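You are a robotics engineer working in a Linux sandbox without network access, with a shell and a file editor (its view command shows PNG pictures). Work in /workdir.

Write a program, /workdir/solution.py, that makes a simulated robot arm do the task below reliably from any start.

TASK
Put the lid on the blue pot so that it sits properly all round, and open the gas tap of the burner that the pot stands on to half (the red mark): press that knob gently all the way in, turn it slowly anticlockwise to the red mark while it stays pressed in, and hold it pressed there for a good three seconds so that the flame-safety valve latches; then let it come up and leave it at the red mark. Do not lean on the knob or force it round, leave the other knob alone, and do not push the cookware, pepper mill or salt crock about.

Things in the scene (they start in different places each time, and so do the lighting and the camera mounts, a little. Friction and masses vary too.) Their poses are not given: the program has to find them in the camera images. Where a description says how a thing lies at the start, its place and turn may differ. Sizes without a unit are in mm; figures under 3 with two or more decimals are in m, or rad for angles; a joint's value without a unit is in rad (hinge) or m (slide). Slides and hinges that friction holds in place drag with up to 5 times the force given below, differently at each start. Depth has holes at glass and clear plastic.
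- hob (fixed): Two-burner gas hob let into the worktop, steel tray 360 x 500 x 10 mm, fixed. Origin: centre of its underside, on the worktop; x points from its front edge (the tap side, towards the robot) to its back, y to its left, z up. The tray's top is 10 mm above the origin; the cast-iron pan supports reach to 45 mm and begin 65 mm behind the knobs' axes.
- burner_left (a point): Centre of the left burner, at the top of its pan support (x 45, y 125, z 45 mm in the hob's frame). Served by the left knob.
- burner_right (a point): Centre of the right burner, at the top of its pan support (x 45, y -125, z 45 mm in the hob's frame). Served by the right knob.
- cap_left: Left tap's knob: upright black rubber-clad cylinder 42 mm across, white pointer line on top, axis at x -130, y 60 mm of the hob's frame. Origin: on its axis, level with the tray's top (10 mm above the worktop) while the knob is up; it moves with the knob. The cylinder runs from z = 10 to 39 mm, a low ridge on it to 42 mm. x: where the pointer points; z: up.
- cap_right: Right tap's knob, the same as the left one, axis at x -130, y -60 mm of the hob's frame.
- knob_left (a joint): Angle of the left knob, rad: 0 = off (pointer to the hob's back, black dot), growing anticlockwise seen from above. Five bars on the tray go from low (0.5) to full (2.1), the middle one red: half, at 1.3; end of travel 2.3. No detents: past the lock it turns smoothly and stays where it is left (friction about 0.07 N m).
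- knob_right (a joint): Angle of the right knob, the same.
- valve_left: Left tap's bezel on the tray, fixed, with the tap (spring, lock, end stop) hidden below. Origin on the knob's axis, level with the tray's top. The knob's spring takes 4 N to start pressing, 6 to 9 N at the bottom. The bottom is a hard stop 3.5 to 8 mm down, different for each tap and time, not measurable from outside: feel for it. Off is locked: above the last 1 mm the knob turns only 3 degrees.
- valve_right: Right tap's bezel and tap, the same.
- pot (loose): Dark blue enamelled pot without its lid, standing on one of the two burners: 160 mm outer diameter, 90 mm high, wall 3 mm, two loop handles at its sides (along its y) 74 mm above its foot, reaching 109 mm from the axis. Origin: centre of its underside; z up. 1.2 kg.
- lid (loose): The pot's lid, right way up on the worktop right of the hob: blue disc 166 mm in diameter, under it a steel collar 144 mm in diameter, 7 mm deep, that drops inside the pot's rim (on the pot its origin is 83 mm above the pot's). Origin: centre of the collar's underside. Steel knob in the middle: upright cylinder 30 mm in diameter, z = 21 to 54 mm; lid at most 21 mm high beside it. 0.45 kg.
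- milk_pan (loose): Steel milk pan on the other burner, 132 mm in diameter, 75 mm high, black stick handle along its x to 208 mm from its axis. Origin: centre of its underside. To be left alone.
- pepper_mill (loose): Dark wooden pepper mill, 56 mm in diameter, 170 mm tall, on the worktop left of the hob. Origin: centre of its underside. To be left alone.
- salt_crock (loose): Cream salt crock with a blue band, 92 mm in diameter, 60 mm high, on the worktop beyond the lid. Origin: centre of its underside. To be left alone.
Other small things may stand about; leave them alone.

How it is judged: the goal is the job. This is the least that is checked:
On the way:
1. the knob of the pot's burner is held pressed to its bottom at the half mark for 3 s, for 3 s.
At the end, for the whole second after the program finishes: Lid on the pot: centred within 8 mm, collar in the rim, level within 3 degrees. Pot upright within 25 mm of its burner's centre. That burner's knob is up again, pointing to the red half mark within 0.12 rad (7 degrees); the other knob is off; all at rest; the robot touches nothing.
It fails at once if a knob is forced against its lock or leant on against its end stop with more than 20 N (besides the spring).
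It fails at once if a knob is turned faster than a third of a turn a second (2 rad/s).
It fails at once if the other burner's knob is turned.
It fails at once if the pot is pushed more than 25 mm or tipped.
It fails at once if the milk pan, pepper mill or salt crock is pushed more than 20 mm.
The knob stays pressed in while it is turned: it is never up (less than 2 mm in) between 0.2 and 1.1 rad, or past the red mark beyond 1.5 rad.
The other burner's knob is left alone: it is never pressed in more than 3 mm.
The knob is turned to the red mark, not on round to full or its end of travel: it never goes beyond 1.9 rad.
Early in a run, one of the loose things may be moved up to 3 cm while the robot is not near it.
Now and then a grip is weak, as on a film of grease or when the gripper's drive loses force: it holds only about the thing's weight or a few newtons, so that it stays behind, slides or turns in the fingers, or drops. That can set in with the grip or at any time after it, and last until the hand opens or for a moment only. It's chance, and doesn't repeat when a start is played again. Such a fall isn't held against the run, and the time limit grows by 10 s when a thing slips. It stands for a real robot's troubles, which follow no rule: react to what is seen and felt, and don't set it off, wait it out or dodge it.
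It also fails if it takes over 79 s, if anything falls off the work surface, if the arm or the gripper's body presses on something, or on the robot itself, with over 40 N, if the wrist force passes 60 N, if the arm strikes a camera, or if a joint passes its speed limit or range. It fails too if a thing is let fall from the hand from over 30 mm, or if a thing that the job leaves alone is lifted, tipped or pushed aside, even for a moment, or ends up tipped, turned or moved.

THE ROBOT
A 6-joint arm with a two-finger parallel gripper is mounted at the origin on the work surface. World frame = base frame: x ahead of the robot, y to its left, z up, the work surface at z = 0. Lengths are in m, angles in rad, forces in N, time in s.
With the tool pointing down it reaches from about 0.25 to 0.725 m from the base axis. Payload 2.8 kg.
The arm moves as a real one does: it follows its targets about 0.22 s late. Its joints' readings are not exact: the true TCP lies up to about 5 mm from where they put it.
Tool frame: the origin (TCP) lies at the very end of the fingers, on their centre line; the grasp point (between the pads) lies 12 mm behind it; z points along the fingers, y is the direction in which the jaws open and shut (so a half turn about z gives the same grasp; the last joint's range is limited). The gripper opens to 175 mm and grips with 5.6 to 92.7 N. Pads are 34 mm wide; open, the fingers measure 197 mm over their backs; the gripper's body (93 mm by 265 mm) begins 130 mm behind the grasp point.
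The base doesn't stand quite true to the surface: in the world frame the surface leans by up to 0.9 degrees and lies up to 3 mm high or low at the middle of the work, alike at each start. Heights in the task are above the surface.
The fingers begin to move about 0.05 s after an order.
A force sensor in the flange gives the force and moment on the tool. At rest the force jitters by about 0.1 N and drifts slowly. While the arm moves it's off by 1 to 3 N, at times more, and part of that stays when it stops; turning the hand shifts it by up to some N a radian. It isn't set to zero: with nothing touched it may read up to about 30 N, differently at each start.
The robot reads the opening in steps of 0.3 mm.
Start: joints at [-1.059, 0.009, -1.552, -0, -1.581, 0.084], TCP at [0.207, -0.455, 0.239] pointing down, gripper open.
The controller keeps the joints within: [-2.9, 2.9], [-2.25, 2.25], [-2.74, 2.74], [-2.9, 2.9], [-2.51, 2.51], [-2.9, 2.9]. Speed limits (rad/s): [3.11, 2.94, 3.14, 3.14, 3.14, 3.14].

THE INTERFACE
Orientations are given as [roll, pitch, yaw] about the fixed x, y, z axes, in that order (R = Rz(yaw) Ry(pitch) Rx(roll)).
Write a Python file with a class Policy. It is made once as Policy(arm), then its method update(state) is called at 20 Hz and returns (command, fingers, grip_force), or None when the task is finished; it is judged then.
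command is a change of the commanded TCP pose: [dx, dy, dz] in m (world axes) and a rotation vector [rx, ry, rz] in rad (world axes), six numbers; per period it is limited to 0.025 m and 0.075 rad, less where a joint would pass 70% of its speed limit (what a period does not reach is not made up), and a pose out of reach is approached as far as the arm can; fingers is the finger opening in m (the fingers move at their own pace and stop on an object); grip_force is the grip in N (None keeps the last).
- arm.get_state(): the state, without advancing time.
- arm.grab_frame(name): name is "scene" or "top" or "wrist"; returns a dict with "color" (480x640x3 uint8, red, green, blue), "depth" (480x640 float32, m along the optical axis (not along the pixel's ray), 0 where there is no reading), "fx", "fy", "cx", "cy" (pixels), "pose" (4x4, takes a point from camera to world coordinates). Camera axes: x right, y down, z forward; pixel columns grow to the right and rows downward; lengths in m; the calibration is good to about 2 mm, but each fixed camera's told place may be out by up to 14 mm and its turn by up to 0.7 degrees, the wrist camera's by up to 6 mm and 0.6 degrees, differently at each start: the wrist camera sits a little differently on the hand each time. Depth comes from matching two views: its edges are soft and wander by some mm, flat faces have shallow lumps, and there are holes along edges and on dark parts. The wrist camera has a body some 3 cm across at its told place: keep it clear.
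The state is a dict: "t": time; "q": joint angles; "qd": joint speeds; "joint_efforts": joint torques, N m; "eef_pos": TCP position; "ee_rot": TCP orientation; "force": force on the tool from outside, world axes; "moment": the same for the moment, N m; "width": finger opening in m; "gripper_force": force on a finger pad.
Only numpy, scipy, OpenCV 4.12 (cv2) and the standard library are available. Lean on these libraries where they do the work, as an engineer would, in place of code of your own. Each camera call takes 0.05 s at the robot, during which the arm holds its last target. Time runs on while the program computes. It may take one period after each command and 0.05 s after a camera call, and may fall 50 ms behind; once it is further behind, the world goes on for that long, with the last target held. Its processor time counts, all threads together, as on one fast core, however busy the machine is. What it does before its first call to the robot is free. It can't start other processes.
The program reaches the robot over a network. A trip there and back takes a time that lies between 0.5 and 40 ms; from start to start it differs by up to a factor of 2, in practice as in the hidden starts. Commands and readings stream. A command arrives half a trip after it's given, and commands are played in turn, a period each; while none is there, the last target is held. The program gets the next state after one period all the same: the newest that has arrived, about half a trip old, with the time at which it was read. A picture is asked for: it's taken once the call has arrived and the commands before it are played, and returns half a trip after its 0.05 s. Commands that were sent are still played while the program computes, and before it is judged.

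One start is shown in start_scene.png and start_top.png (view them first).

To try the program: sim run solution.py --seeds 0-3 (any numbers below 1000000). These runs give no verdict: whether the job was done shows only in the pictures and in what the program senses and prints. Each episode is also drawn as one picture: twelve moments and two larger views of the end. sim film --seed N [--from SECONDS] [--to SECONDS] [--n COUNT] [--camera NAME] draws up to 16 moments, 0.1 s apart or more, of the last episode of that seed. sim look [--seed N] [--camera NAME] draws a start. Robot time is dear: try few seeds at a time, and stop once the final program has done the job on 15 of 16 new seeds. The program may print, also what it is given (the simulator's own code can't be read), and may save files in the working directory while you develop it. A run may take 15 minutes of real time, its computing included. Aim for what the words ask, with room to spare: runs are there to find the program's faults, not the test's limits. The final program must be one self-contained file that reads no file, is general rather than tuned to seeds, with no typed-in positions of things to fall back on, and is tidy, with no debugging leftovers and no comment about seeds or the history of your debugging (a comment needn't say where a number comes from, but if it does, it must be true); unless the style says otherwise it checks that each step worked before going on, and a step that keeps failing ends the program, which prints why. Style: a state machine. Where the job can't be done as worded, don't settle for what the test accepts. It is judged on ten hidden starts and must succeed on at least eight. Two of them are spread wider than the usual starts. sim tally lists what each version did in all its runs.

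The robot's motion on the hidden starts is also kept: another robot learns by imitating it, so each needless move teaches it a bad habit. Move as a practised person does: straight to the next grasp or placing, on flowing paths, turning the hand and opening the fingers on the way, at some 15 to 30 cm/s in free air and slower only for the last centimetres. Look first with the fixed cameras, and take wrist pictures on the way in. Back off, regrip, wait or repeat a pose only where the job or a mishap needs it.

View /workdir/start_scene.png

View /workdir/start_top.png

```bash
cd /workdir; ls -la; sim --help; sim run --help; sim look --help; sim film --help; python3 -V; nproc
```

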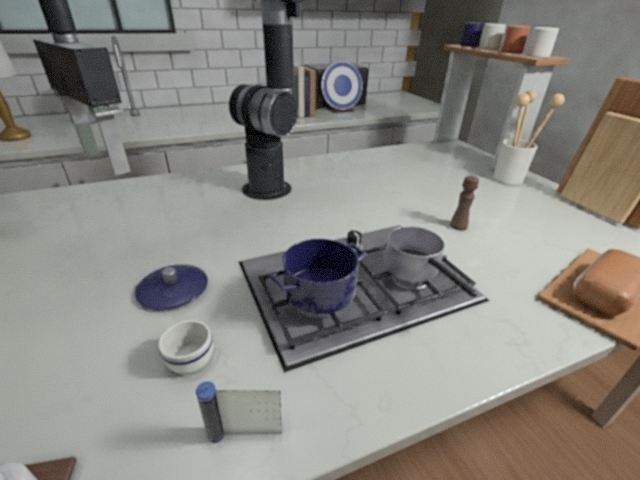

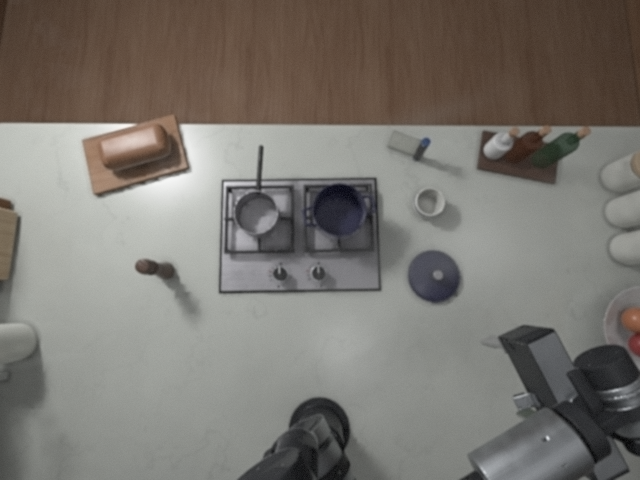

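```text
total 776
drwxr-xr-x  3 agent agent   4096 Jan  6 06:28 .
drwxr-xr-x 23 root  root    4096 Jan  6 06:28 ..
drwxr-xr-x  2 agent agent   4096 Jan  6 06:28 pics
-rw-r--r--  1 agent agent 423152 Jan  1  1970 start_scene.png
-rw-r--r--  1 agent agent 352584 Jan  1  1970 start_top.png
usage: sim [-h] {run,look,film,tally} ...

positional arguments:
  {run,look,film,tally}

options:
  -h, --help            show this help message and exit
usage: sim run [-h] [--seeds SEEDS] [--film] program

positional arguments:
  program

options:
  -h, --help     show this help message and exit
  --seeds SEEDS
  --film
usage: sim look [-h] [--seed SEED] [--camera CAMERA]

options:
  -h, --help       show this help message and exit
  --seed SEED
  --camera CAMERA
usage: sim film [-h] [--seed SEED] [--from START] [--to STOP] [--n N]
                [--camera CAMERA]

options:
  -h, --help       show this help message and exit
  --seed SEED
  --from START
  --to STOP
  --n N
  --camera CAMERA
Python 3.13.15
4
```

```bash
cd /workdir; mkdir -p d; cat > cap.py <<'E'
import numpy as np, pickle, time, os
class Policy:
    def __init__(s, arm):
        s.arm=arm
    def update(s, st):
        d={'st':st}
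        for n in ('top','scene','wrist','top'):
            d.setdefault(n,[]).append(s.arm.grab_frame(n))
        k=len(os.listdir('d'))
        pickle.dump(d,open(f'd/cap_{k}_{int(time.time()*1000)%100000}.pkl','wb'))
        print(st)
        for n in ('top','scene','wrist'):
            f=d[n][0]; print(n,f['fx'],f['fy'],f['cx'],f['cy'],np.round(f['pose'],3))
        return None
E
sim run cap.py --seeds 0-5; ls d pics; python3 -c "import matplotlib; print('mpl')"
```

```text
seed 0: ran (1.5 s)
  peaks (forces smoothed over 0.04 s; joint_speed as a share of its limit): {'wrist_N': 0.03, 'joint_speed': 0.0}
  printed:
    {'t': 0.0, 'q': array([-1.05941275e+00,  8.91896889e-03, -1.55231075e+00,  1.18902885e-04,
           -1.58089804e+00,  8.35607193e-02]), 'qd': array([ 0.00164874, -0.00082031, -0.003357  , -0.00161118, -0.00110929,
           -0.00031811]), 'joint_efforts': array([-1.24534604e-01, -2.59251427e+01,  3.14154029e+01, -1.25582564e+00,
           -2.20992808e-02,  1.34175001e-02]), 'eef_pos': array([ 0.20742788, -0.45486316,  0.23824826]), 'ee_rot': array([-3.14151883e+00,  5.43166594e-04, -1.14297228e+00]), 'force': array([  9.66023081,  18.76922548, -31.45135408]), 'moment': array([ 0.59031821, -0.03136017,  0.16314188]), 'gripper_force': 0.0, 'width': 0.174862}
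    top 371.8077440740669 371.8077440740669 320.24911622363044 241.0137459043951 [[-1.300e-02 -9.860e-01  1.650e-01  3.660e-01]
     [-1.000e+00  1.300e-02  1.000e-03 -2.000e-02]
     [-3.000e-03 -1.650e-01 -9.860e-01  1.189e+00]
     [ 0.000e+00  0.000e+00  0.000e+00  1.000e+00]]
    scene 357.12443961484206 357.12443961484206 319.7432128960017 245.91049966571714 [[ 0.4    0.559 -0.726  1.167]
     [ 0.916 -0.233  0.326 -0.287]
     [ 0.013 -0.796 -0.605  0.588]
     [ 0.     0.     0.     1.   ]]
    wrist 502.39971360418895 502.39971360418895 314.6923296046384 232.37962633706 [[-0.91  -0.405 -0.091  0.224]
     [-0.415  0.887  0.201 -0.534]
     [-0.     0.221 -0.975  0.48 ]
     [ 0.     0.     0.     1.   ]]
seed 1: ran (1.51 s)
  peaks (forces smoothed over 0.04 s; joint_speed as a share of its limit): {'wrist_N': 0.03, 'joint_speed': 0.0}
  printed:
    {'t': 0.0, 'q': array([-1.05939455e+00,  8.93564779e-03, -1.55233613e+00,  1.00787333e-04,
           -1.58089290e+00,  8.36088578e-02]), 'qd': array([-0.00070165,  0.00083655, -0.00285571, -0.00033806,  0.00543111,
            0.00264754]), 'joint_efforts': array([-1.17288461e-01, -2.59689601e+01,  3.14319412e+01, -1.25086328e+00,
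            1.48254482e-02,  3.11685672e-02]), 'eef_pos': array([ 0.20742534, -0.45485517,  0.2382283 ]), 'ee_rot': array([-3.14153999e+00,  5.78446927e-04, -1.14300240e+00]), 'force': array([  2.85092835, -17.74904042,  -8.10626605]), 'moment': array([0.04665225, 0.00740711, 0.00780447]), 'gripper_force': 0.0, 'width': 0.174862}
    top 371.8077440740669 371.8077440740669 320.24911622363044 241.0137459043951 [[-0.02  -0.984  0.174  0.339]
     [-1.     0.022  0.01  -0.006]
     [-0.014 -0.174 -0.985  1.204]
     [ 0.     0.     0.     1.   ]]
    scene 357.12443961484206 357.12443961484206 319.7432128960017 245.91049966571714 [[ 0.429  0.527 -0.734  1.174]
     [ 0.903 -0.235  0.359 -0.306]
     [ 0.017 -0.817 -0.577  0.542]
     [ 0.     0.     0.     1.   ]]
    wrist 502.39971360418895 502.39971360418895 314.6923296046384 232.37962633706 [[-0.91  -0.405 -0.091  0.224]
     [-0.415  0.887  0.201 -0.534]
     [-0.     0.221 -0.975  0.48 ]
     [ 0.     0.     0.     1.   ]]
seed 2: ran (1.51 s)
  peaks (forces smoothed over 0.04 s; joint_speed as a share of its limit): {'wrist_N': 0.03, 'joint_speed': 0.0}
  printed:
    {'t': 0.0, 'q': array([-1.05937005e+00,  8.93627073e-03, -1.55232443e+00,  1.17205737e-04,
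           -1.58091270e+00,  8.36234586e-02]), 'qd': array([-0.0011255 , -0.00128553,  0.00220808,  0.00102971,  0.00378421,
           -0.00281731]), 'joint_efforts': array([-1.24414564e-01, -2.59984147e+01,  3.14140971e+01, -1.25649178e+00,
           -1.90672652e-02, -2.40183715e-02]), 'eef_pos': array([ 0.20744065, -0.45484387,  0.23823296]), 'ee_rot': array([-3.14152437e+00,  5.88506853e-04, -1.14299234e+00]), 'force': array([ -0.72046219,  -6.8820553 , -26.95232387]), 'moment': array([ 0.1907127 , -0.39530023,  0.09658881]), 'gripper_force': 0.0, 'width': 0.174862}
    top 371.8077440740669 371.8077440740669 320.24911622363044 241.0137459043951 [[ 0.013 -0.985  0.173  0.357]
     [-1.    -0.017 -0.019  0.007]
     [ 0.021 -0.173 -0.985  1.218]
     [ 0.     0.     0.     1.   ]]
    scene 357.12443961484206 357.12443961484206 319.7432128960017 245.91049966571714 [[ 0.385  0.554 -0.738  1.184]
     [ 0.923 -0.238  0.303 -0.275]
     [-0.008 -0.798 -0.603  0.566]
     [ 0.     0.     0.     1.   ]]
    wrist 502.39971360418895 502.39971360418895 314.6923296046384 232.37962633706 [[-0.91  -0.405 -0.091  0.224]
     [-0.415  0.887  0.201 -0.534]
     [-0.     0.221 -0.975  0.48 ]
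     [ 0.     0.     0.     1.   ]]
seed 3: ran (1.51 s)
  peaks (forces smoothed over 0.04 s; joint_speed as a share of its limit): {'wrist_N': 0.03, 'joint_speed': 0.0}
  printed:
    {'t': 0.0, 'q': array([-1.05938770e+00,  8.93299608e-03, -1.55234261e+00,  1.15137499e-04,
           -1.58086841e+00,  8.35992683e-02]), 'qd': array([-0.00168524,  0.0019356 ,  0.00041866,  0.00170629,  0.0010533 ,
           -0.00201914]), 'joint_efforts': array([-1.52381725e-01, -2.60479012e+01,  3.14065692e+01, -1.21900355e+00,
           -3.29913099e-03, -4.74037332e-03]), 'eef_pos': array([ 0.20743721, -0.45485743,  0.23822569]), 'ee_rot': array([-3.14152396e+00,  5.59042950e-04, -1.14298582e+00]), 'force': array([ 8.81533463, -0.11328745,  0.67119846]), 'moment': array([-0.01086537, -0.11355573,  0.07347558]), 'gripper_force': 0.0, 'width': 0.174862}
    top 371.8077440740669 371.8077440740669 320.24911622363044 241.0137459043951 [[ 0.024 -0.99   0.14   0.369]
     [-1.    -0.022  0.01  -0.009]
     [-0.007 -0.14  -0.99   1.217]
     [ 0.     0.     0.     1.   ]]
    scene 357.12443961484206 357.12443961484206 319.7432128960017 245.91049966571714 [[ 0.395  0.556 -0.731  1.186]
     [ 0.919 -0.241  0.313 -0.288]
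     [-0.002 -0.795 -0.606  0.568]
     [ 0.     0.     0.     1.   ]]
    wrist 502.39971360418895 502.39971360418895 314.6923296046384 232.37962633706 [[-0.91  -0.405 -0.091  0.224]
     [-0.415  0.887  0.201 -0.534]
     [-0.     0.221 -0.975  0.48 ]
     [ 0.     0.     0.     1.   ]]
seed 4: ran (1.51 s)
  peaks (forces smoothed over 0.04 s; joint_speed as a share of its limit): {'wrist_N': 0.03, 'joint_speed': 0.0}
  printed:
    {'t': 0.0, 'q': array([-1.05939026e+00,  8.93641400e-03, -1.55232957e+00,  1.29730482e-04,
           -1.58088910e+00,  8.35980277e-02]), 'qd': array([-0.00042236,  0.00104224, -0.00092006, -0.00171375,  0.000156  ,
            0.00049038]), 'joint_efforts': array([-1.30242001e-01, -2.60243410e+01,  3.14064195e+01, -1.24324070e+00,
           -4.89506317e-02, -1.82338704e-02]), 'eef_pos': array([ 0.20743959, -0.45485214,  0.23822971]), 'ee_rot': array([-3.14151035e+00,  5.71300387e-04, -1.14298699e+00]), 'force': array([-21.85110379,  -1.75677067,  -6.65033387]), 'moment': array([-0.09147523,  0.59571734,  0.15146395]), 'gripper_force': 0.0, 'width': 0.174862}
    top 371.8077440740669 371.8077440740669 320.24911622363044 241.0137459043951 [[ 0.007 -0.984  0.176  0.341]
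     [-1.    -0.003  0.02  -0.02 ]
     [-0.019 -0.176 -0.984  1.203]
     [ 0.     0.     0.     1.   ]]
    scene 357.12443961484206 357.12443961484206 319.7432128960017 245.91049966571714 [[ 0.391  0.53  -0.753  1.183]
     [ 0.92  -0.23   0.316 -0.266]
     [-0.005 -0.816 -0.577  0.574]
     [ 0.     0.     0.     1.   ]]
    wrist 502.39971360418895 502.39971360418895 314.6923296046384 232.37962633706 [[-0.91  -0.405 -0.091  0.224]
     [-0.415  0.887  0.201 -0.534]
     [-0.     0.221 -0.975  0.48 ]
     [ 0.     0.     0.     1.   ]]
seed 5: ran (1.51 s)
  peaks (forces smoothed over 0.04 s; joint_speed as a share of its limit): {'wrist_N': 0.03, 'joint_speed': 0.0}
  printed:
    {'t': 0.0, 'q': array([-1.05938633e+00,  8.91711637e-03, -1.55233430e+00,  8.73836780e-05,
           -1.58088565e+00,  8.35751598e-02]), 'qd': array([ 0.00087268,  0.00382447, -0.00161034, -0.0032302 ,  0.00277227,
           -0.00037155]), 'joint_efforts': array([-1.26936786e-01, -2.60855836e+01,  3.13729507e+01, -1.22783948e+00,
           -5.79190200e-02,  1.56082357e-02]), 'eef_pos': array([ 0.20742658, -0.45486016,  0.23823911]), 'ee_rot': array([-3.14155103e+00,  5.49803933e-04, -1.14296062e+00]), 'force': array([  4.37915   , -22.10697553,  -4.29216771]), 'moment': array([-1.51266536, -0.18275441, -0.6073249 ]), 'gripper_force': 0.0, 'width': 0.174862}
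    top 371.8077440740669 371.8077440740669 320.24911622363044 241.0137459043951 [[-0.022 -0.986  0.163  0.353]
     [-1.     0.019 -0.016  0.003]
     [ 0.013 -0.163 -0.987  1.194]
     [ 0.     0.     0.     1.   ]]
    scene 357.12443961484206 357.12443961484206 319.7432128960017 245.91049966571714 [[ 0.4    0.551 -0.732  1.178]
     [ 0.916 -0.225  0.331 -0.294]
     [ 0.018 -0.803 -0.595  0.571]
     [ 0.     0.     0.     1.   ]]
    wrist 502.39971360418895 502.39971360418895 314.6923296046384 232.37962633706 [[-0.91  -0.405 -0.091  0.224]
     [-0.415  0.887  0.201 -0.534]
     [-0.     0.221 -0.975  0.48 ]
     [ 0.     0.     0.     1.   ]]
6 run
d:
cap_0_30690.pkl
cap_1_31127.pkl
cap_2_31153.pkl
cap_3_31167.pkl
cap_4_34482.pkl
cap_5_34806.pkl

pics:
Traceback (most recent call last):
  File "<string>", line 1, in <module>
    import matplotlib; print('mpl')
    ^^^^^^^^^^^^^^^^^
ModuleNotFoundError: No module named 'matplotlib'
```

```bash
cd /workdir; cat > v.py <<'E'
import numpy as np, pickle, glob, cv2
def cloud(f):
    v,u=np.mgrid[:480,:640]; d=f['depth']
    P=np.stack([(u-f['cx'])/f['fx']*d,(v-f['cy'])/f['fy']*d,d],-1)
    return P@f['pose'][:3,:3].T+f['pose'][:3,3]
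def hm(f,lo=-.02,hi=.11):
    z=cloud(f)[...,2]
    im=cv2.applyColorMap(np.clip((z-lo)/(hi-lo)*255,0,255).astype(np.uint8),cv2.COLORMAP_TURBO); im[f['depth']==0]=0
    return im
if __name__=='__main__':
    rows=[]
    for p in sorted(glob.glob('d/cap*')):
        d=pickle.load(open(p,'rb')); f=d['top'][0]
        c=lambda im: cv2.resize(im[110:340,150:520],None,fx=1.4,fy=1.4,interpolation=cv2.INTER_CUBIC)
        s=d['scene'][0]
        c2=lambda im: cv2.resize(im[150:380,110:520],None,fx=1.4,fy=1.4,interpolation=cv2.INTER_CUBIC)
        rows.append(np.hstack([c(f['color'][...,::-1]),c(hm(f)),c2(s['color'][...,::-1])]))
    cv2.imwrite('a.png',np.vstack(rows[:3]));cv2.imwrite('b.png',np.vstack(rows[3:]))
    cv2.imwrite('c.png',np.vstack([np.hstack([d['wrist'][0]['color'][...,::-1],hm(d['wrist'][0])]),np.hstack([hm(d['scene'][0]),hm(d['top'][0])])]))
E
python3 v.py
```

View /workdir/a.png

View /workdir/b.png

View /workdir/c.png

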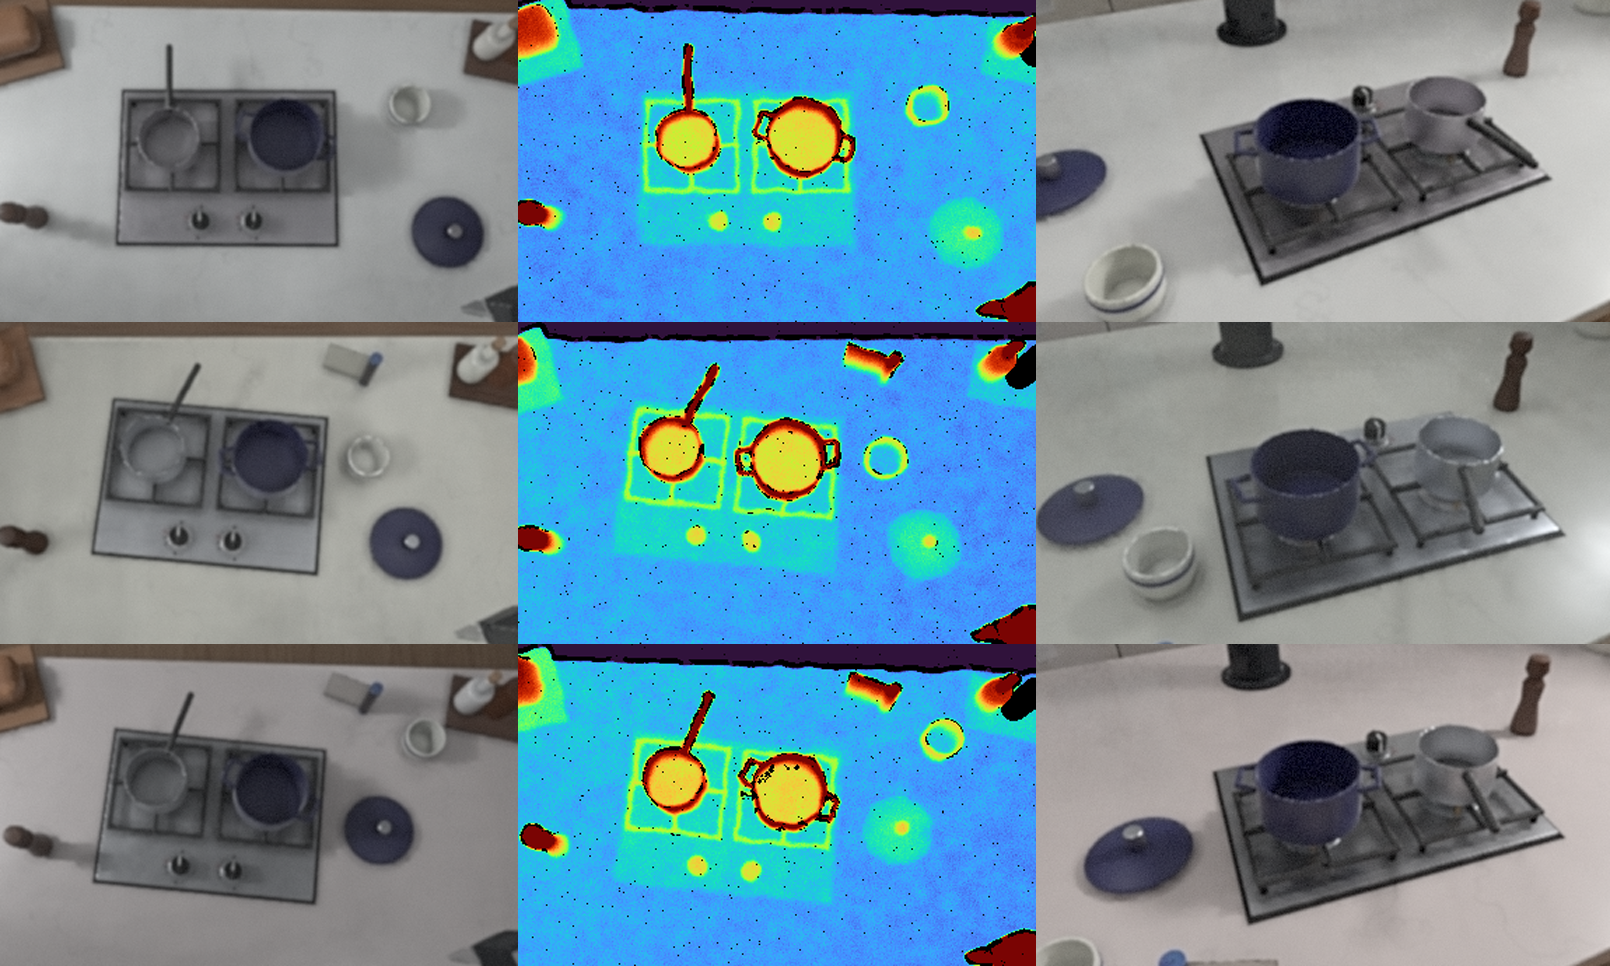

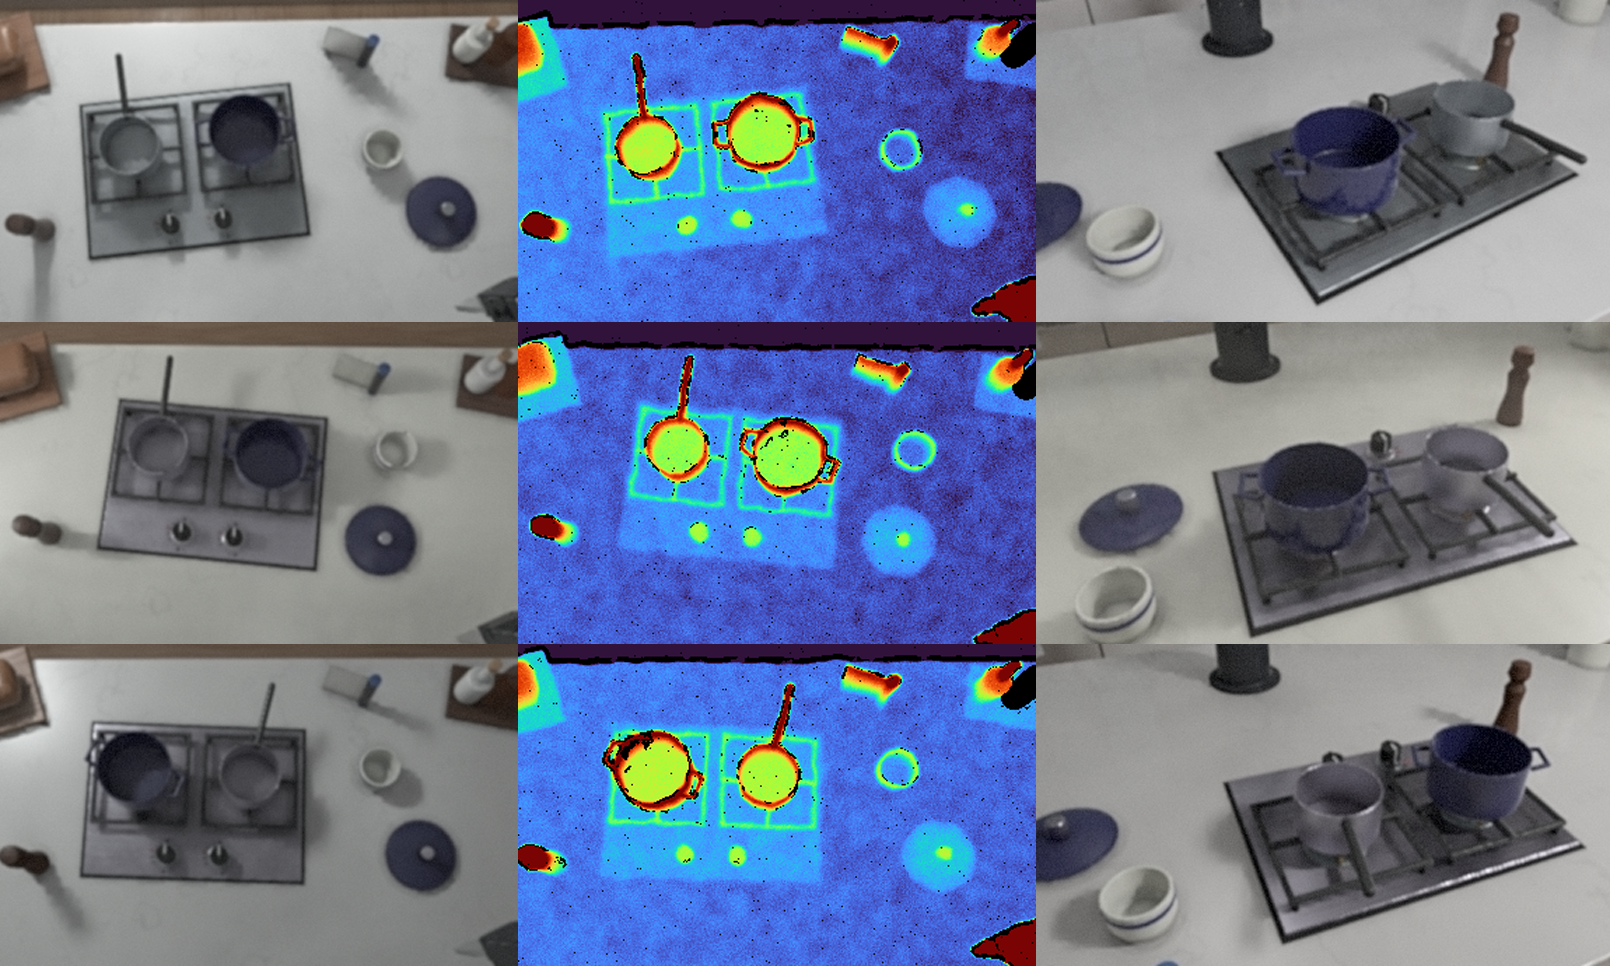

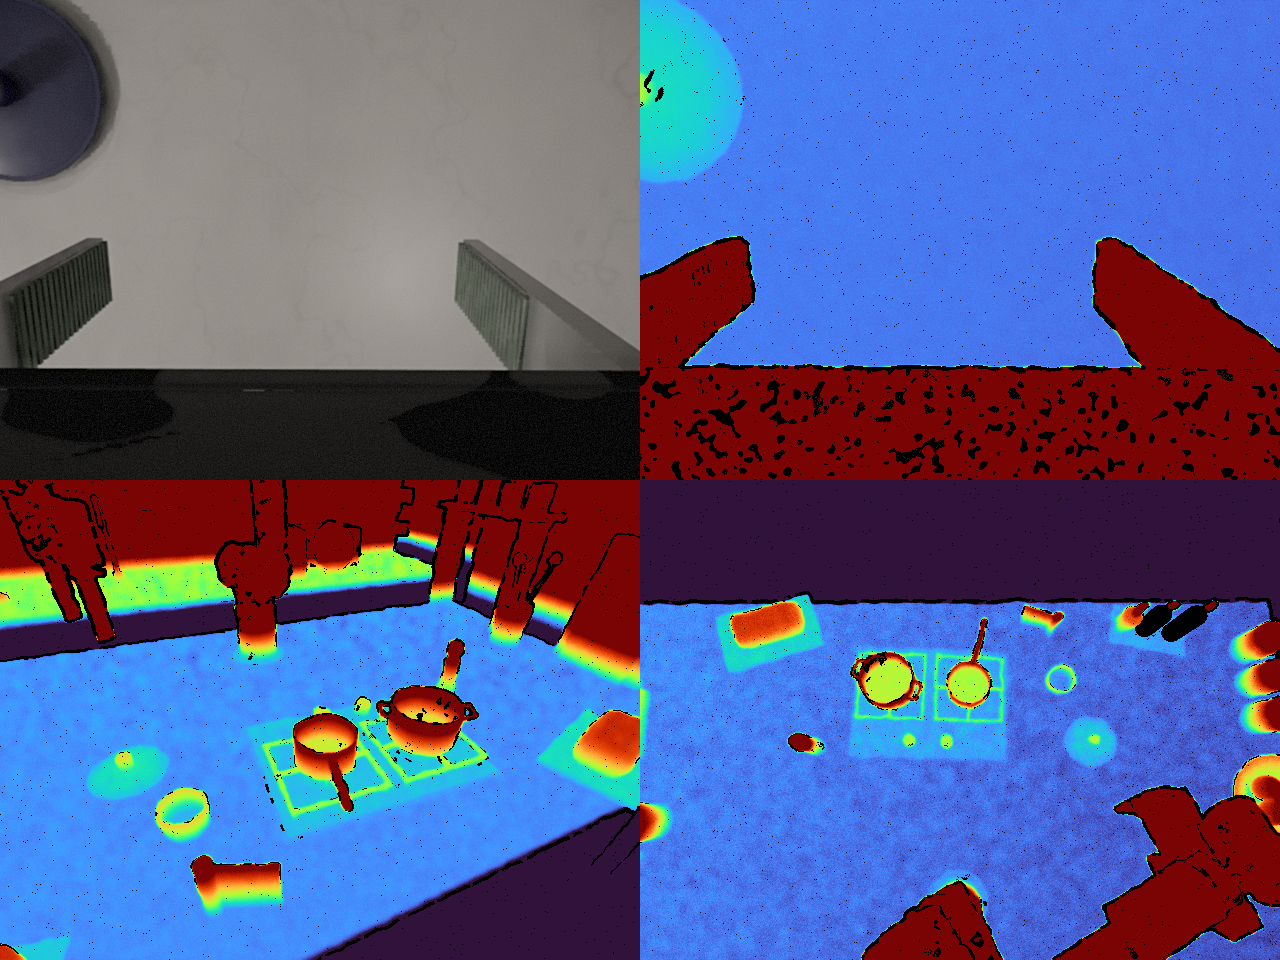

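```bash
cd /workdir; cat > f.py <<'E'
from v import *
from scipy.spatial.transform import Rotation as Ro
ims=[];crops=[]
for p in sorted(glob.glob('d/cap*')):
    d=pickle.load(open(p,'rb')); f=d['wrist'][0]; st=d['st']
    R=Ro.from_euler('xyz',st['ee_rot']).as_matrix()
    print(np.round((f['pose'][:3,3]-st['eef_pos'])@R,4), np.round(Ro.from_matrix(R.T@f['pose'][:3,:3]).as_euler('xyz',degrees=True),2))
    W=cloud(f); P=((W-st['eef_pos'])@R)[f['depth']>0]*1000
    P=P[(P[:,2]<20)&(P[:,2]>-90)]
    im=np.zeros((330,1000,3),np.uint8)
    for k,(sel) in enumerate([P[:,1]<0,P[:,1]>0]):
        Q=P[sel]; s=-1 if k==0 else 1
        for (a,b,ox) in ((Q[:,0]+35,Q[:,2]+90,0),(s*Q[:,1]-70,Q[:,2]+90,250)):
            u=(a*3+ox+k*500).astype(int).clip(0,999); v=(b*3).astype(int).clip(0,329); im[v,u]=255
        for x in (35*3-51,35*3+51,250+17.5*3): im[:,int(x)+k*500,2]=255
    im[270,:,2]=255
    ims.append(im)
    c=f['color'][...,::-1]
    crops.append(np.hstack([cv2.resize(c[210:370,20:180],None,fx=2,fy=2,interpolation=cv2.INTER_CUBIC),cv2.resize(c[210:370,420:580],None,fx=2,fy=2,interpolation=cv2.INTER_CUBIC)]))
cv2.imwrite('a.png',np.vstack([np.hstack([i,cv2.resize(c,(660,330))]) for i,c in zip(ims[:4],crops)]))
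E
python3 f.py
```

View /workdir/a.png

```text
[ 0.0787  0.0172 -0.2419] [-1.272e+01 -2.000e-02  9.000e+01]
[ 0.0787  0.0172 -0.2419] [-1.272e+01 -2.000e-02  9.000e+01]
[ 0.0787  0.0172 -0.242 ] [-1.272e+01 -2.000e-02  9.000e+01]
[ 0.0787  0.0172 -0.2419] [-1.272e+01 -3.000e-02  9.000e+01]
[ 0.0787  0.0172 -0.2419] [-1.272e+01 -2.000e-02  9.000e+01]
[ 0.0787  0.0172 -0.2419] [-1.272e+01 -3.000e-02  9.000e+01]
```

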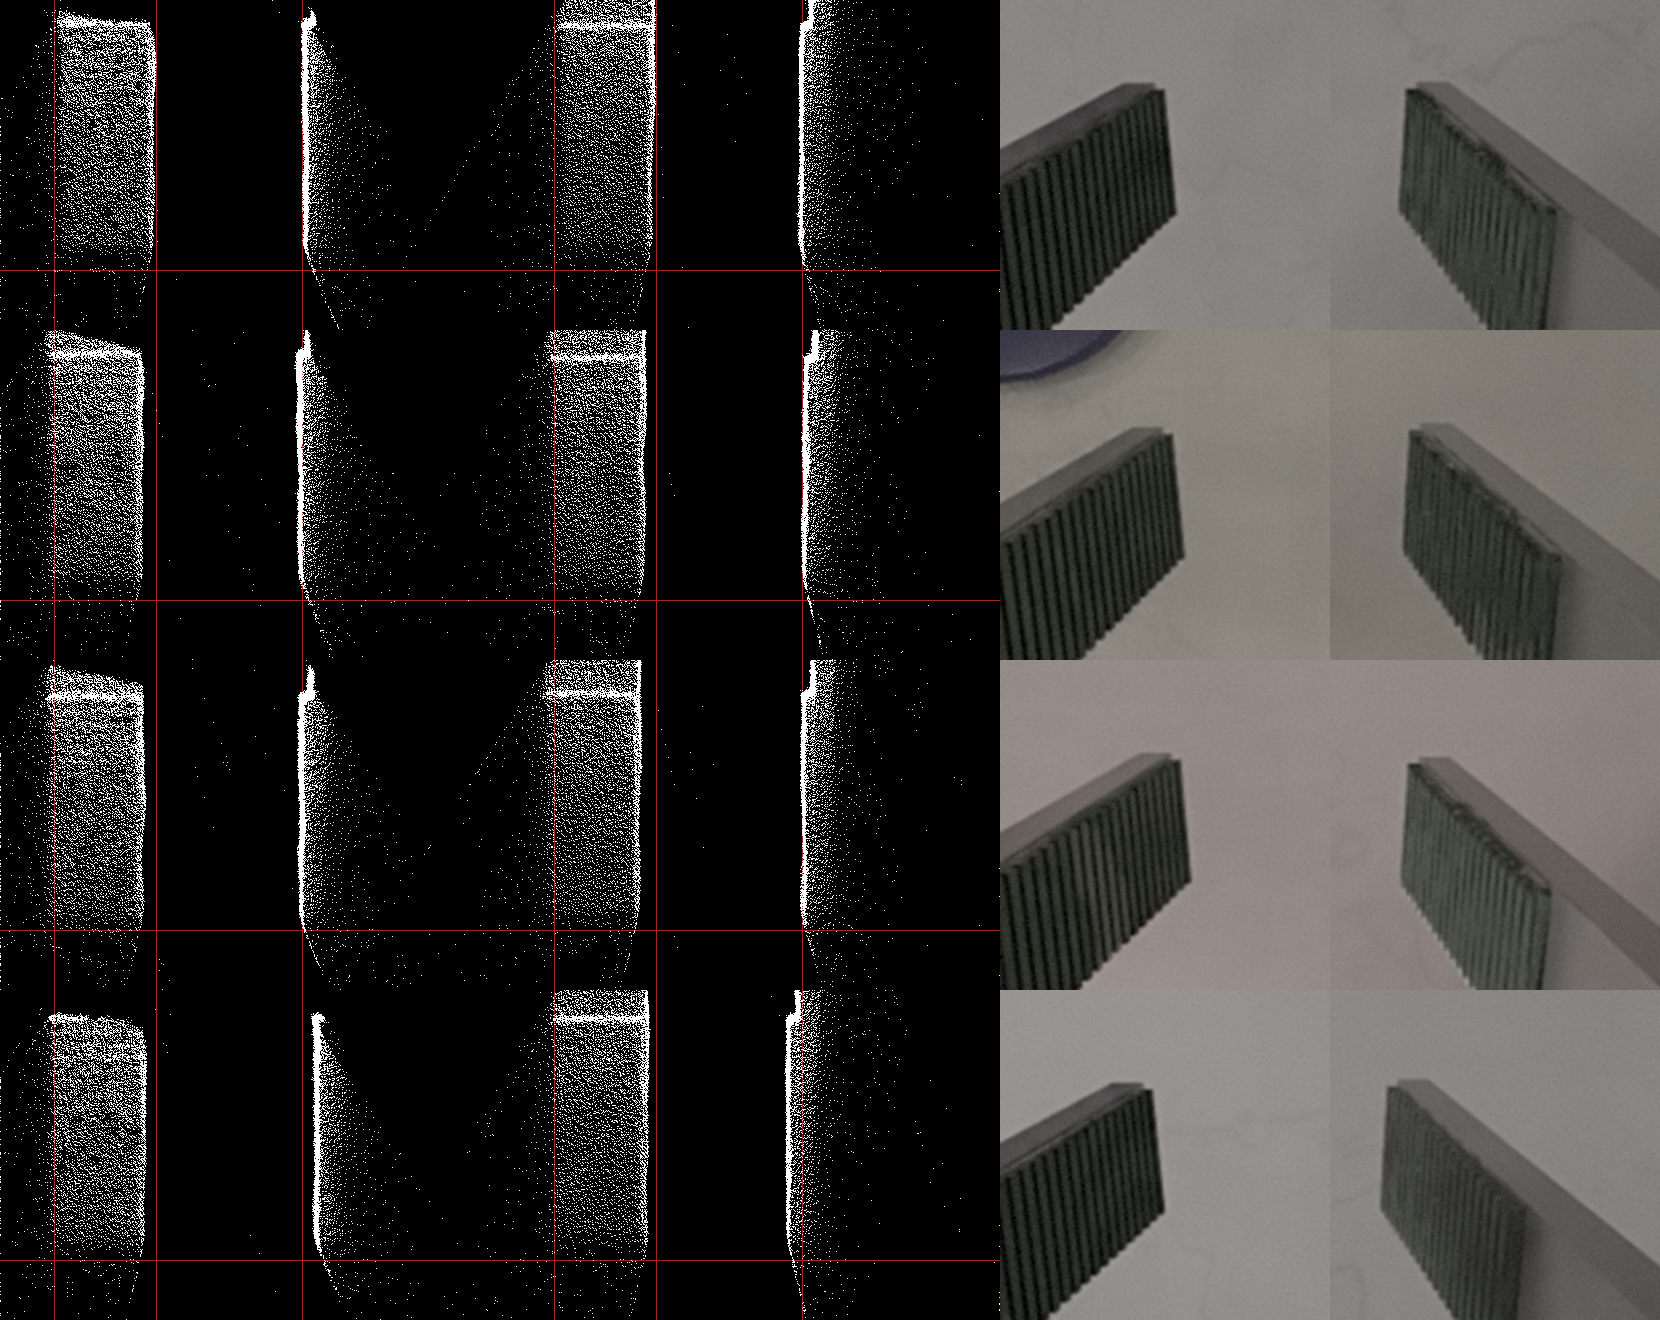

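```bash
cd /workdir; cat > f.py <<'E'
from v import *
from scipy.spatial.transform import Rotation as Ro
np.set_printoptions(precision=1,suppress=True,linewidth=200)
im=np.zeros((600,1400,3),np.uint8)
for p in sorted(glob.glob('d/cap*')):
    d=pickle.load(open(p,'rb')); f=d['wrist'][0]; st=d['st']
    R=Ro.from_euler('xyz',st['ee_rot']).as_matrix()
    W=cloud(f); A=((W-st['eef_pos'])@R)[f['depth']>0]*1000
    out=[]
    for s in(-1,1):
        P=A[(A[:,2]<15)&(A[:,2]>-70)&(s*A[:,1]>70)]
        m=P[(P[:,2]<-15)&(P[:,2]>-55)]
        y=np.median(m[abs(m[:,0])<8,1])
        face=m[abs(m[:,1]-y)<1]
        side=m[(s*(m[:,1]-y)>4)&(s*(m[:,1]-y)<8)&(m[:,0]>5)]
        tip=P[(abs(P[:,1]-y)<1)&(abs(P[:,0])<10)]
        top=A[(abs(A[:,1]-y-s*1.5)<.6)&(abs(A[:,0])<10)&(A[:,2]<-72)&(A[:,2]>-92)]
        out+=[y,*np.percentile(face[:,0],[1,99]),np.median(side[:,0]),np.percentile(tip[:,2],99.5),np.median(top[:,2]) if len(top) else 0]
    T=W[(f['depth']>.3)&(abs(W[...,2])<.012)]
    co=np.linalg.lstsq(np.c_[T[:,:2]-T[:,:2].mean(0),np.ones(len(T))],T[:,2],rcond=None)[0]
    print(np.array(out),co*1000)
# lid profile
f=d['wrist'][0]; W=cloud(f); L=W[(f['depth']>.3)&(W[...,2]>-.02)]*1000
K=L[L[:,2]>45]; print(K.mean(0),K.min(0),K.max(0))
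E
python3 f.py
```

```text
[-88.5 -15.2  14.6  15.9  -6.2 -82.3  87.2 -14.9  14.9  15.5  -4.  -81.4] [8.6 5.6 1.1]
[-86.7 -18.3  10.7  12.2  -7.6 -82.6  88.3 -17.9  11.6  12.8  -4.9 -80.4] [12.1  6.3  1.3]
[-87.2 -18.5  11.3  12.6  -2.1 -78.   88.  -19.1  10.2  11.2  -2.  -78.7] [ 1.3 -0.9 -1.5]
[-92.3 -17.8  12.2  13.1  -5.  -76.   82.7 -16.8  12.3  13.8  -4.5 -80.3] [6.5 4.3 1. ]
[-88.1 -13.9  15.6  16.5  -0.1 -75.7  87.1 -13.3  16.8  17.5   2.1 -75. ] [ 7.3  6.1 -4.5]
[-86.4  -9.3  19.7  21.2  -2.7 -77.9  88.5 -10.7  19.5  20.4  -1.2 -78. ] [ 6.5  0.2 -0.9]
[ 184.2 -402.3  110.3] [ -82.  -507.8   45. ] [ 474.8 -234.   200.6]
```

```bash
cd /workdir; cat > top.py <<'E'
from v import *
import time
from scipy import ndimage
def blue(c):
    c=cv2.blur(c,(3,3)).astype(np.float32)
    return (c[...,2]-c[...,:2].max(-1))/(c[...,2]+15)
ims=[]
for p in sorted(glob.glob('d/cap*')):
    d=pickle.load(open(p,'rb'))
    r=[]
    for n in('top','scene','wrist'):
        b=blue(d[n][0]['color']); r.append(cv2.resize(cv2.applyColorMap(np.clip(b*500+50,0,255).astype(np.uint8),cv2.COLORMAP_TURBO),(480,360))[:290])
    ims.append(np.hstack(r))
cv2.imwrite('a.png',np.vstack(ims[1:]))
E
python3 top.py
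```

View /workdir/a.png

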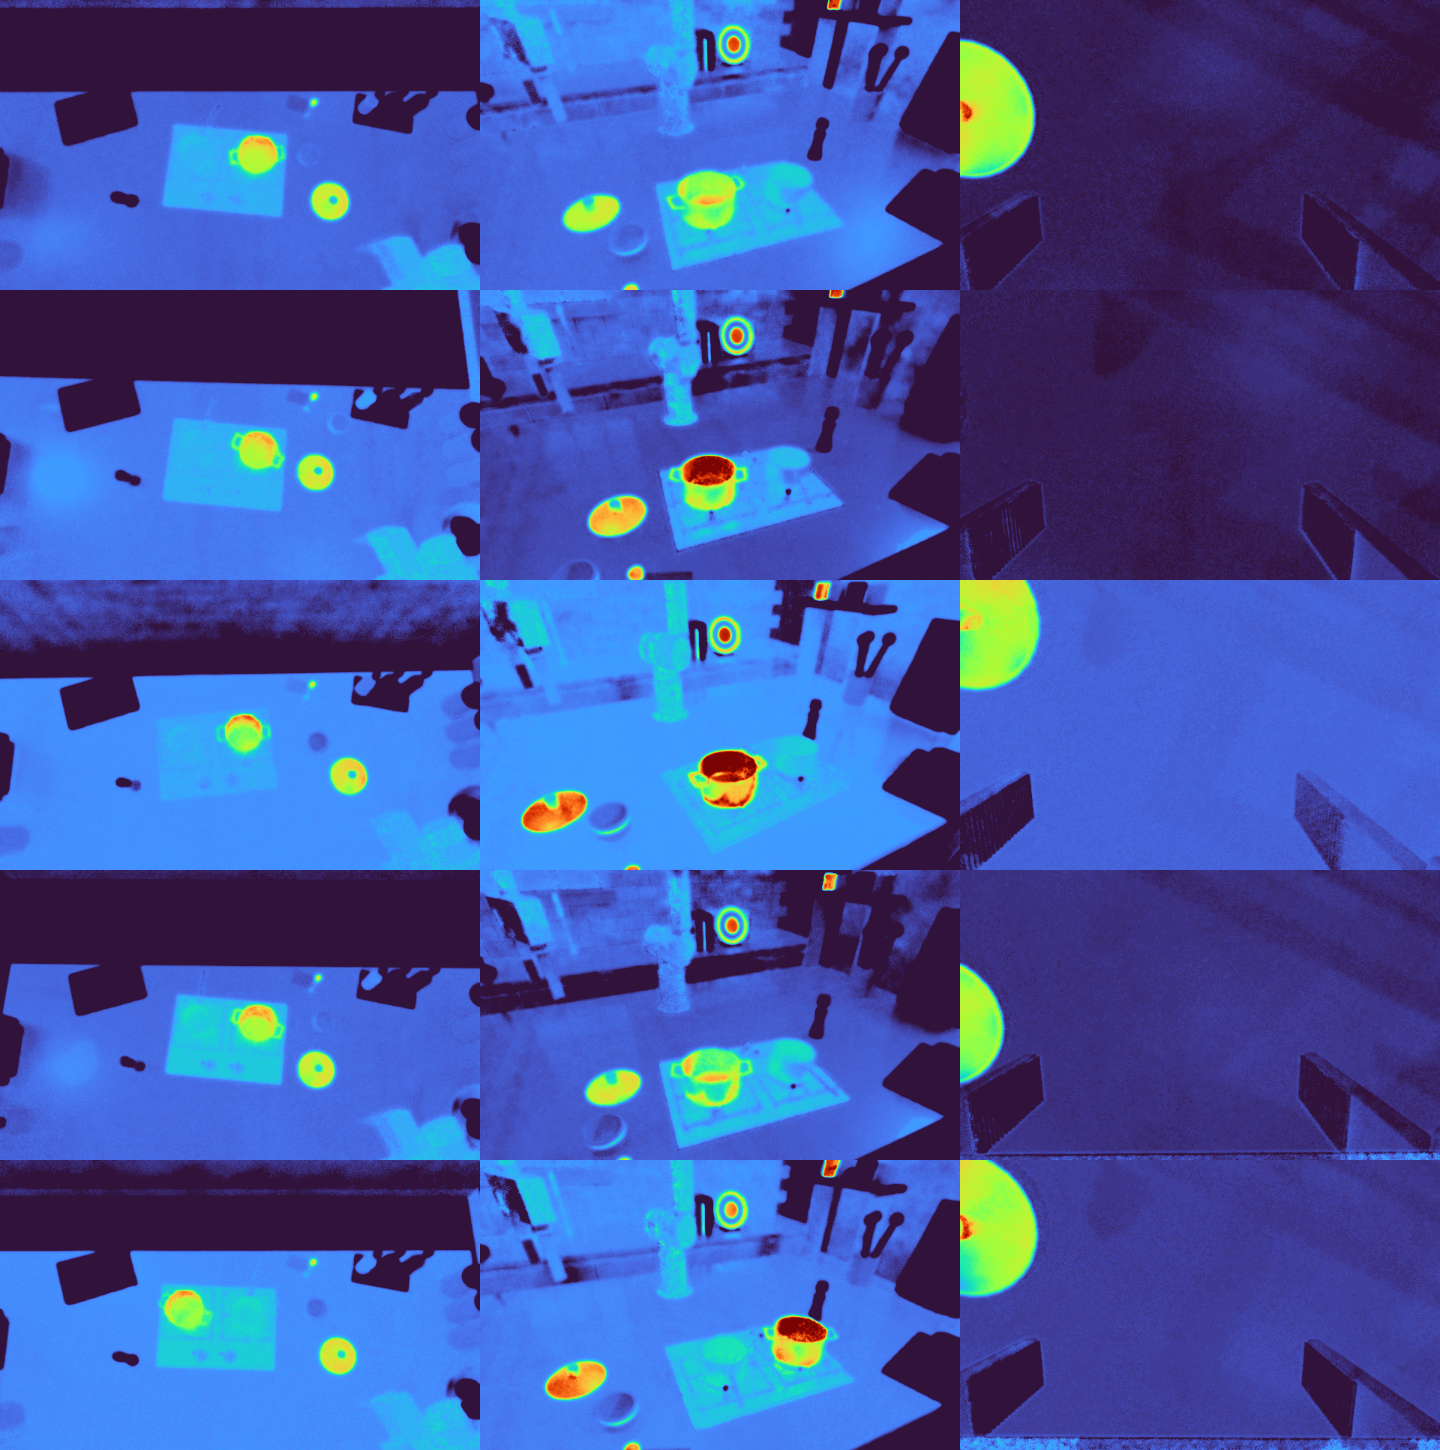

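```bash
cd /workdir; cat > core.py <<'E'
import cv2
import numpy as np
from scipy.optimize import least_squares
from scipy.spatial.transform import Rotation
cv2.setNumThreads(1)
DT=.05
UP=np.array([0,0,1.])
def down(yaw): return Rotation.from_euler('xyz',[np.pi,0,yaw])
class View:
    def __init__(s,f,shift=None):
        s.f=f; s.pose=f['pose'].copy()
        if shift is not None: s.pose[:3,3]+=s.pose[:3,:3]@shift
        d=f['depth']; s.depth=d
        u=(np.arange(640,dtype=np.float32)-f['cx'])/f['fx']; v=(np.arange(480,dtype=np.float32)-f['cy'])/f['fy']
        s.xyz=cv2.transform(cv2.merge([(u[None]*d).astype(np.float32),(v[:,None]*d).astype(np.float32),d]),s.pose[:3])
        s.valid=d>0
        c=cv2.blur(f['color'],(3,3)).astype(np.float32)
        s.blueness=(c[...,2]-np.maximum(c[...,0],c[...,1]))/(c[...,2]+15)
def plane(P):
    A=np.c_[P[:,:2],np.ones(len(P))]; keep=abs(P[:,2]-np.median(P[:,2]))<.02
    for tol in(.01,.006,.004,.004):
        co=np.linalg.lstsq(A[keep],P[keep,2],rcond=None)[0]; keep=abs(A@co-P[:,2])<tol
    return co
def survey(v):
    P=v.xyz[::4,::4][v.valid[::4,::4]]; P=P[(abs(P[:,2])<.05)&(abs(P[:,0]-.5)<.35)&(abs(P[:,1])<.65)]
    co=plane(P); h=v.xyz[...,2]-v.xyz[...,:2]@co[:2]-co[2]
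    work=v.valid&(abs(v.xyz[...,0]-.55)<.35)&(abs(v.xyz[...,1])<.7)
    blue=work&(v.blueness>.16)
    n,lab,st,_=cv2.connectedComponentsWithStats(blue.astype(np.uint8))
    for i in np.argsort(-st[1:,4])[:2]+1:
        m=lab==i
        if np.median(h[m])<.035: lid=v.xyz[m].mean(0)
        else: pot=v.xyz[m&(h<.06)].mean(0); 
    m=work&(h>.03)&(h<.07)
    n,lab,st,_=cv2.connectedComponentsWithStats(m.astype(np.uint8))
    K=[v.xyz[lab==i].mean(0) for i in range(1,n) if 60<st[i,4]<260 and max(st[i,2:4])<20]
    a,b=min(((a,b) for a in K for b in K if a[1]>b[1]),key=lambda ab:abs(np.linalg.norm(ab[0]-ab[1])-.12))
    yaw=np.arctan2(-(a-b)[0],(a-b)[1])
    return lid,pot,(a if (pot-(a+b)/2)@(a-b)>0 else b),yaw
def calib(f,st):
    R=Rotation.from_euler('xyz',st['ee_rot']).as_matrix(); v=View(f)
    A=(v.xyz[v.valid&(v.depth<.3)]-st['eef_pos'])@R; o=[]
    for s in(-1,1):
        P=A[(A[:,2]<.015)&(A[:,2]>-.055)&(s*A[:,1]>.07)]
        m=P[P[:,2]<-.015]; y=np.median(m[abs(m[:,0])<.008,1]); face=P[abs(P[:,1]-y)<.001]
        o.append([np.percentile(face[face[:,2]<-.015,0],[1,99]).mean()+.0003,y,np.percentile(face[:,2],99.5)+.003])
    e=np.mean(o,0); print('calib',e)
    return -f['pose'][:3,:3].T@R@e
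def path(points,speed=.25,acc=.8,rnd=.08):
    pts=np.array(points); out=[pts[:1]]; t=np.linspace(0,1,40)[:,None]
    for i in range(1,len(pts)-1):
        a,b,c=pts[i-1:i+2]; la,lc=np.linalg.norm(a-b),np.linalg.norm(c-b)
        a=b+(a-b)*min(rnd/la,1 if i==1 else .5); c=b+(c-b)*min(rnd/lc,1 if i==len(pts)-2 else .5)
        out.append((1-t)**2*a+2*t*(1-t)*b+t*t*c)
    P=np.vstack(out+[pts[-1:]]); s=np.r_[0,np.cumsum(np.linalg.norm(np.diff(P,axis=0),axis=1))]
    S=np.linspace(0,s[-1],200); P=np.stack([np.interp(S,s,P[:,k]) for k in range(3)],1); ds=S[1]
    v=np.minimum(speed,np.sqrt(2*acc*np.minimum(S,S[-1]-S)))
    T=np.r_[0,np.cumsum(2*ds/(v[1:]+v[:-1]))]; tt=np.linspace(0,T[-1],int(T[-1]/DT)+2)[1:]
    return np.stack([np.interp(tt,T,P[:,k]) for k in range(3)],1)
E
cat core.py > ex.py; cat >> ex.py <<'E'
import pickle,time
class Policy:
    def __init__(s,arm): s.arm=arm; s.g=s.main(); s.log=[]; s.fr=[]; s.w=.175; s.F=30; s.tag=''
    def update(s,st):
        s.st=st; r=next(s.g,None); s.log.append(dict(st,cmd=s.p.copy(),yaw=s.yaw,tag=s.tag))
        if r is None: pickle.dump((s.log,s.fr,s.sh),open('d/ex_%d.pkl'%(abs(s.log[0]['force'][0])*10),'wb'))
        return r
    def to(s,p,yaw=None):
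        yaw=s.yaw if yaw is None else yaw
        c=np.r_[p-s.p,0,0,yaw-s.yaw]; s.p=p.copy(); s.yaw=yaw; return c,s.w,s.F
    def go(s,pts,yaw,pic=0,**k):
        P=path([s.p]+pts,**k); y0=s.yaw
        for i,p in enumerate(P):
            yield s.to(p,y0+(yaw-y0)*(i+1)/len(P))
            if pic and i%pic==pic-1: s.pic()
    def wait(s,n):
        for i in range(n): yield s.to(s.p)
    def pic(s,n='wrist'):
        f=s.arm.grab_frame(n); s.fr.append(dict(f,tag=s.tag,name=n,t=s.st['t'],st=s.st)); return f
    def main(s):
        s.p=s.st['eef_pos'].copy(); s.yaw=s.st['ee_rot'][2]
        lid,pot,knob,hy=survey(View(s.pic('top'))); print(lid,pot,knob,hy)
        s.sh=calib(s.pic(),s.st)
        s.tag='tolid'; s.w=.09
        yield from s.go([np.r_[lid[:2],.13]],-.7,pic=8); yield from s.wait(12)
        v=View(s.pic(),s.sh); P=v.xyz[v.valid]; K=P[(np.linalg.norm(P[:,:2]-lid[:2],axis=1)<.06)&(P[:,2]>.04)&(P[:,2]<.07)]
        z=np.median(K[:,2]); K=K[abs(K[:,2]-z)<.002]; c=K.mean(0); print('lid',c); off=c-lid; off[2]=0
        s.tag='desc'
        yield from s.go([c-.027*UP],-.7); yield from s.wait(8); s.tag='close'; s.w=0; yield from s.wait(20); s.pic()
        s.tag='carry'; pot=pot+off
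        yield from s.go([np.r_[c[:2],.21],np.r_[pot[:2],.21]],-.7,pic=6); yield from s.wait(15); s.pic(); s.pic('scene')
        s.tag='back'
        yield from s.go([np.r_[pot[:2]+[-.06,-.1],.21]],-.7); yield from s.wait(15); s.pic()
        yield from s.go([np.r_[c[:2],.21],c-.020*UP],-.7); yield from s.wait(10)
        s.tag='put'; f0=s.st['force'][2]
        for i in range(60):
            yield s.to(s.p-.0003*UP)
            if s.st['force'][2]-f0>7: break
        yield from s.wait(12); s.w=.075; s.tag='open'; yield from s.wait(10)
        knob=knob+off; s.tag='toknob'
        yield from s.go([np.r_[c[:2],.13],np.r_[knob[:2],.13]],hy-.65,pic=8); yield from s.wait(12)
        v=View(s.pic(),s.sh); P=v.xyz[v.valid]; K=P[(np.linalg.norm(P[:,:2]-knob[:2],axis=1)<.045)&(P[:,2]>.038)&(P[:,2]<.07)]
        z=np.median(K[:,2]); K=K[abs(K[:,2]-z)<.005]; c=K.mean(0); print('knob',c,z)
        yield from s.go([np.r_[c[:2],z-.02]],hy-.65,pic=6); yield from s.wait(12); s.pic()
        s.tag='kclose'; s.w=0; yield from s.wait(25); s.pic()
        s.tag='press'; f0=s.st['force'][2]
        for i in range(100):
            yield s.to(s.p-.00015*UP)
            if s.st['force'][2]-f0>12: break
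        s.tag='pressed'; yield from s.wait(15); s.pic()
        s.tag='turn'
        for i in range(52):
            yield s.to(s.p,s.yaw+.025)
        s.tag='hold'; yield from s.wait(20); s.pic()
        s.tag='up'; yield from s.go([np.r_[c[:2],z-.02]],s.yaw,speed=.02); yield from s.wait(8)
        s.w=.07; yield from s.wait(10); s.pic(); yield from s.go([np.r_[c[:2],.12]],s.yaw);  yield from s.wait(8); s.pic()
E
sim run ex.py --seeds 1; ls d pics
```

```text
seed 1: stopped at 31.85 s: the program stopped with an error, or used up its computing time (31.85 s)
  peaks (forces smoothed over 0.04 s; joint_speed as a share of its limit): {'wrist_N': 19.57, 'joint_speed': 0.17}
  printed:
    Traceback (most recent call last):
      File "/workdir/ex.py", line 65, in update
        if r is None: pickle.dump((s.log,s.fr,s.sh),open('d/ex_%d.pkl'%(abs(s.log[0]['force'][0])*10),'wb'))
                      ~~~~~~~~~~~^^^^^^^^^^^^^^^^^^^^^^^^^^^^^^^^^^^^^^^^^^^^^^^^^^^^^^^^^^^^^^^^^^^^^^^^^^^
    OSError: [Errno 27] File too large
    [ 0.48110116 -0.4593864   0.0050054 ] [ 0.69649    -0.01982202  0.04698263] [0.4652833  0.04117258 0.041784  ] 0.09741561
    calib [-0.00219319 -0.00481759 -0.00114209]
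    lid [ 0.48908368 -0.47823378  0.05540239]
    knob [0.4774254  0.0269741  0.05278392] 0.052371107
seed 1 drawn, picture: /workdir/pics/film_7_1.png
1 run
d:
cap_0_30690.pkl
cap_1_31127.pkl
cap_2_31153.pkl
cap_3_31167.pkl
cap_4_34482.pkl
cap_5_34806.pkl
ex_28.pkl

pics:
film_7_1.png
```

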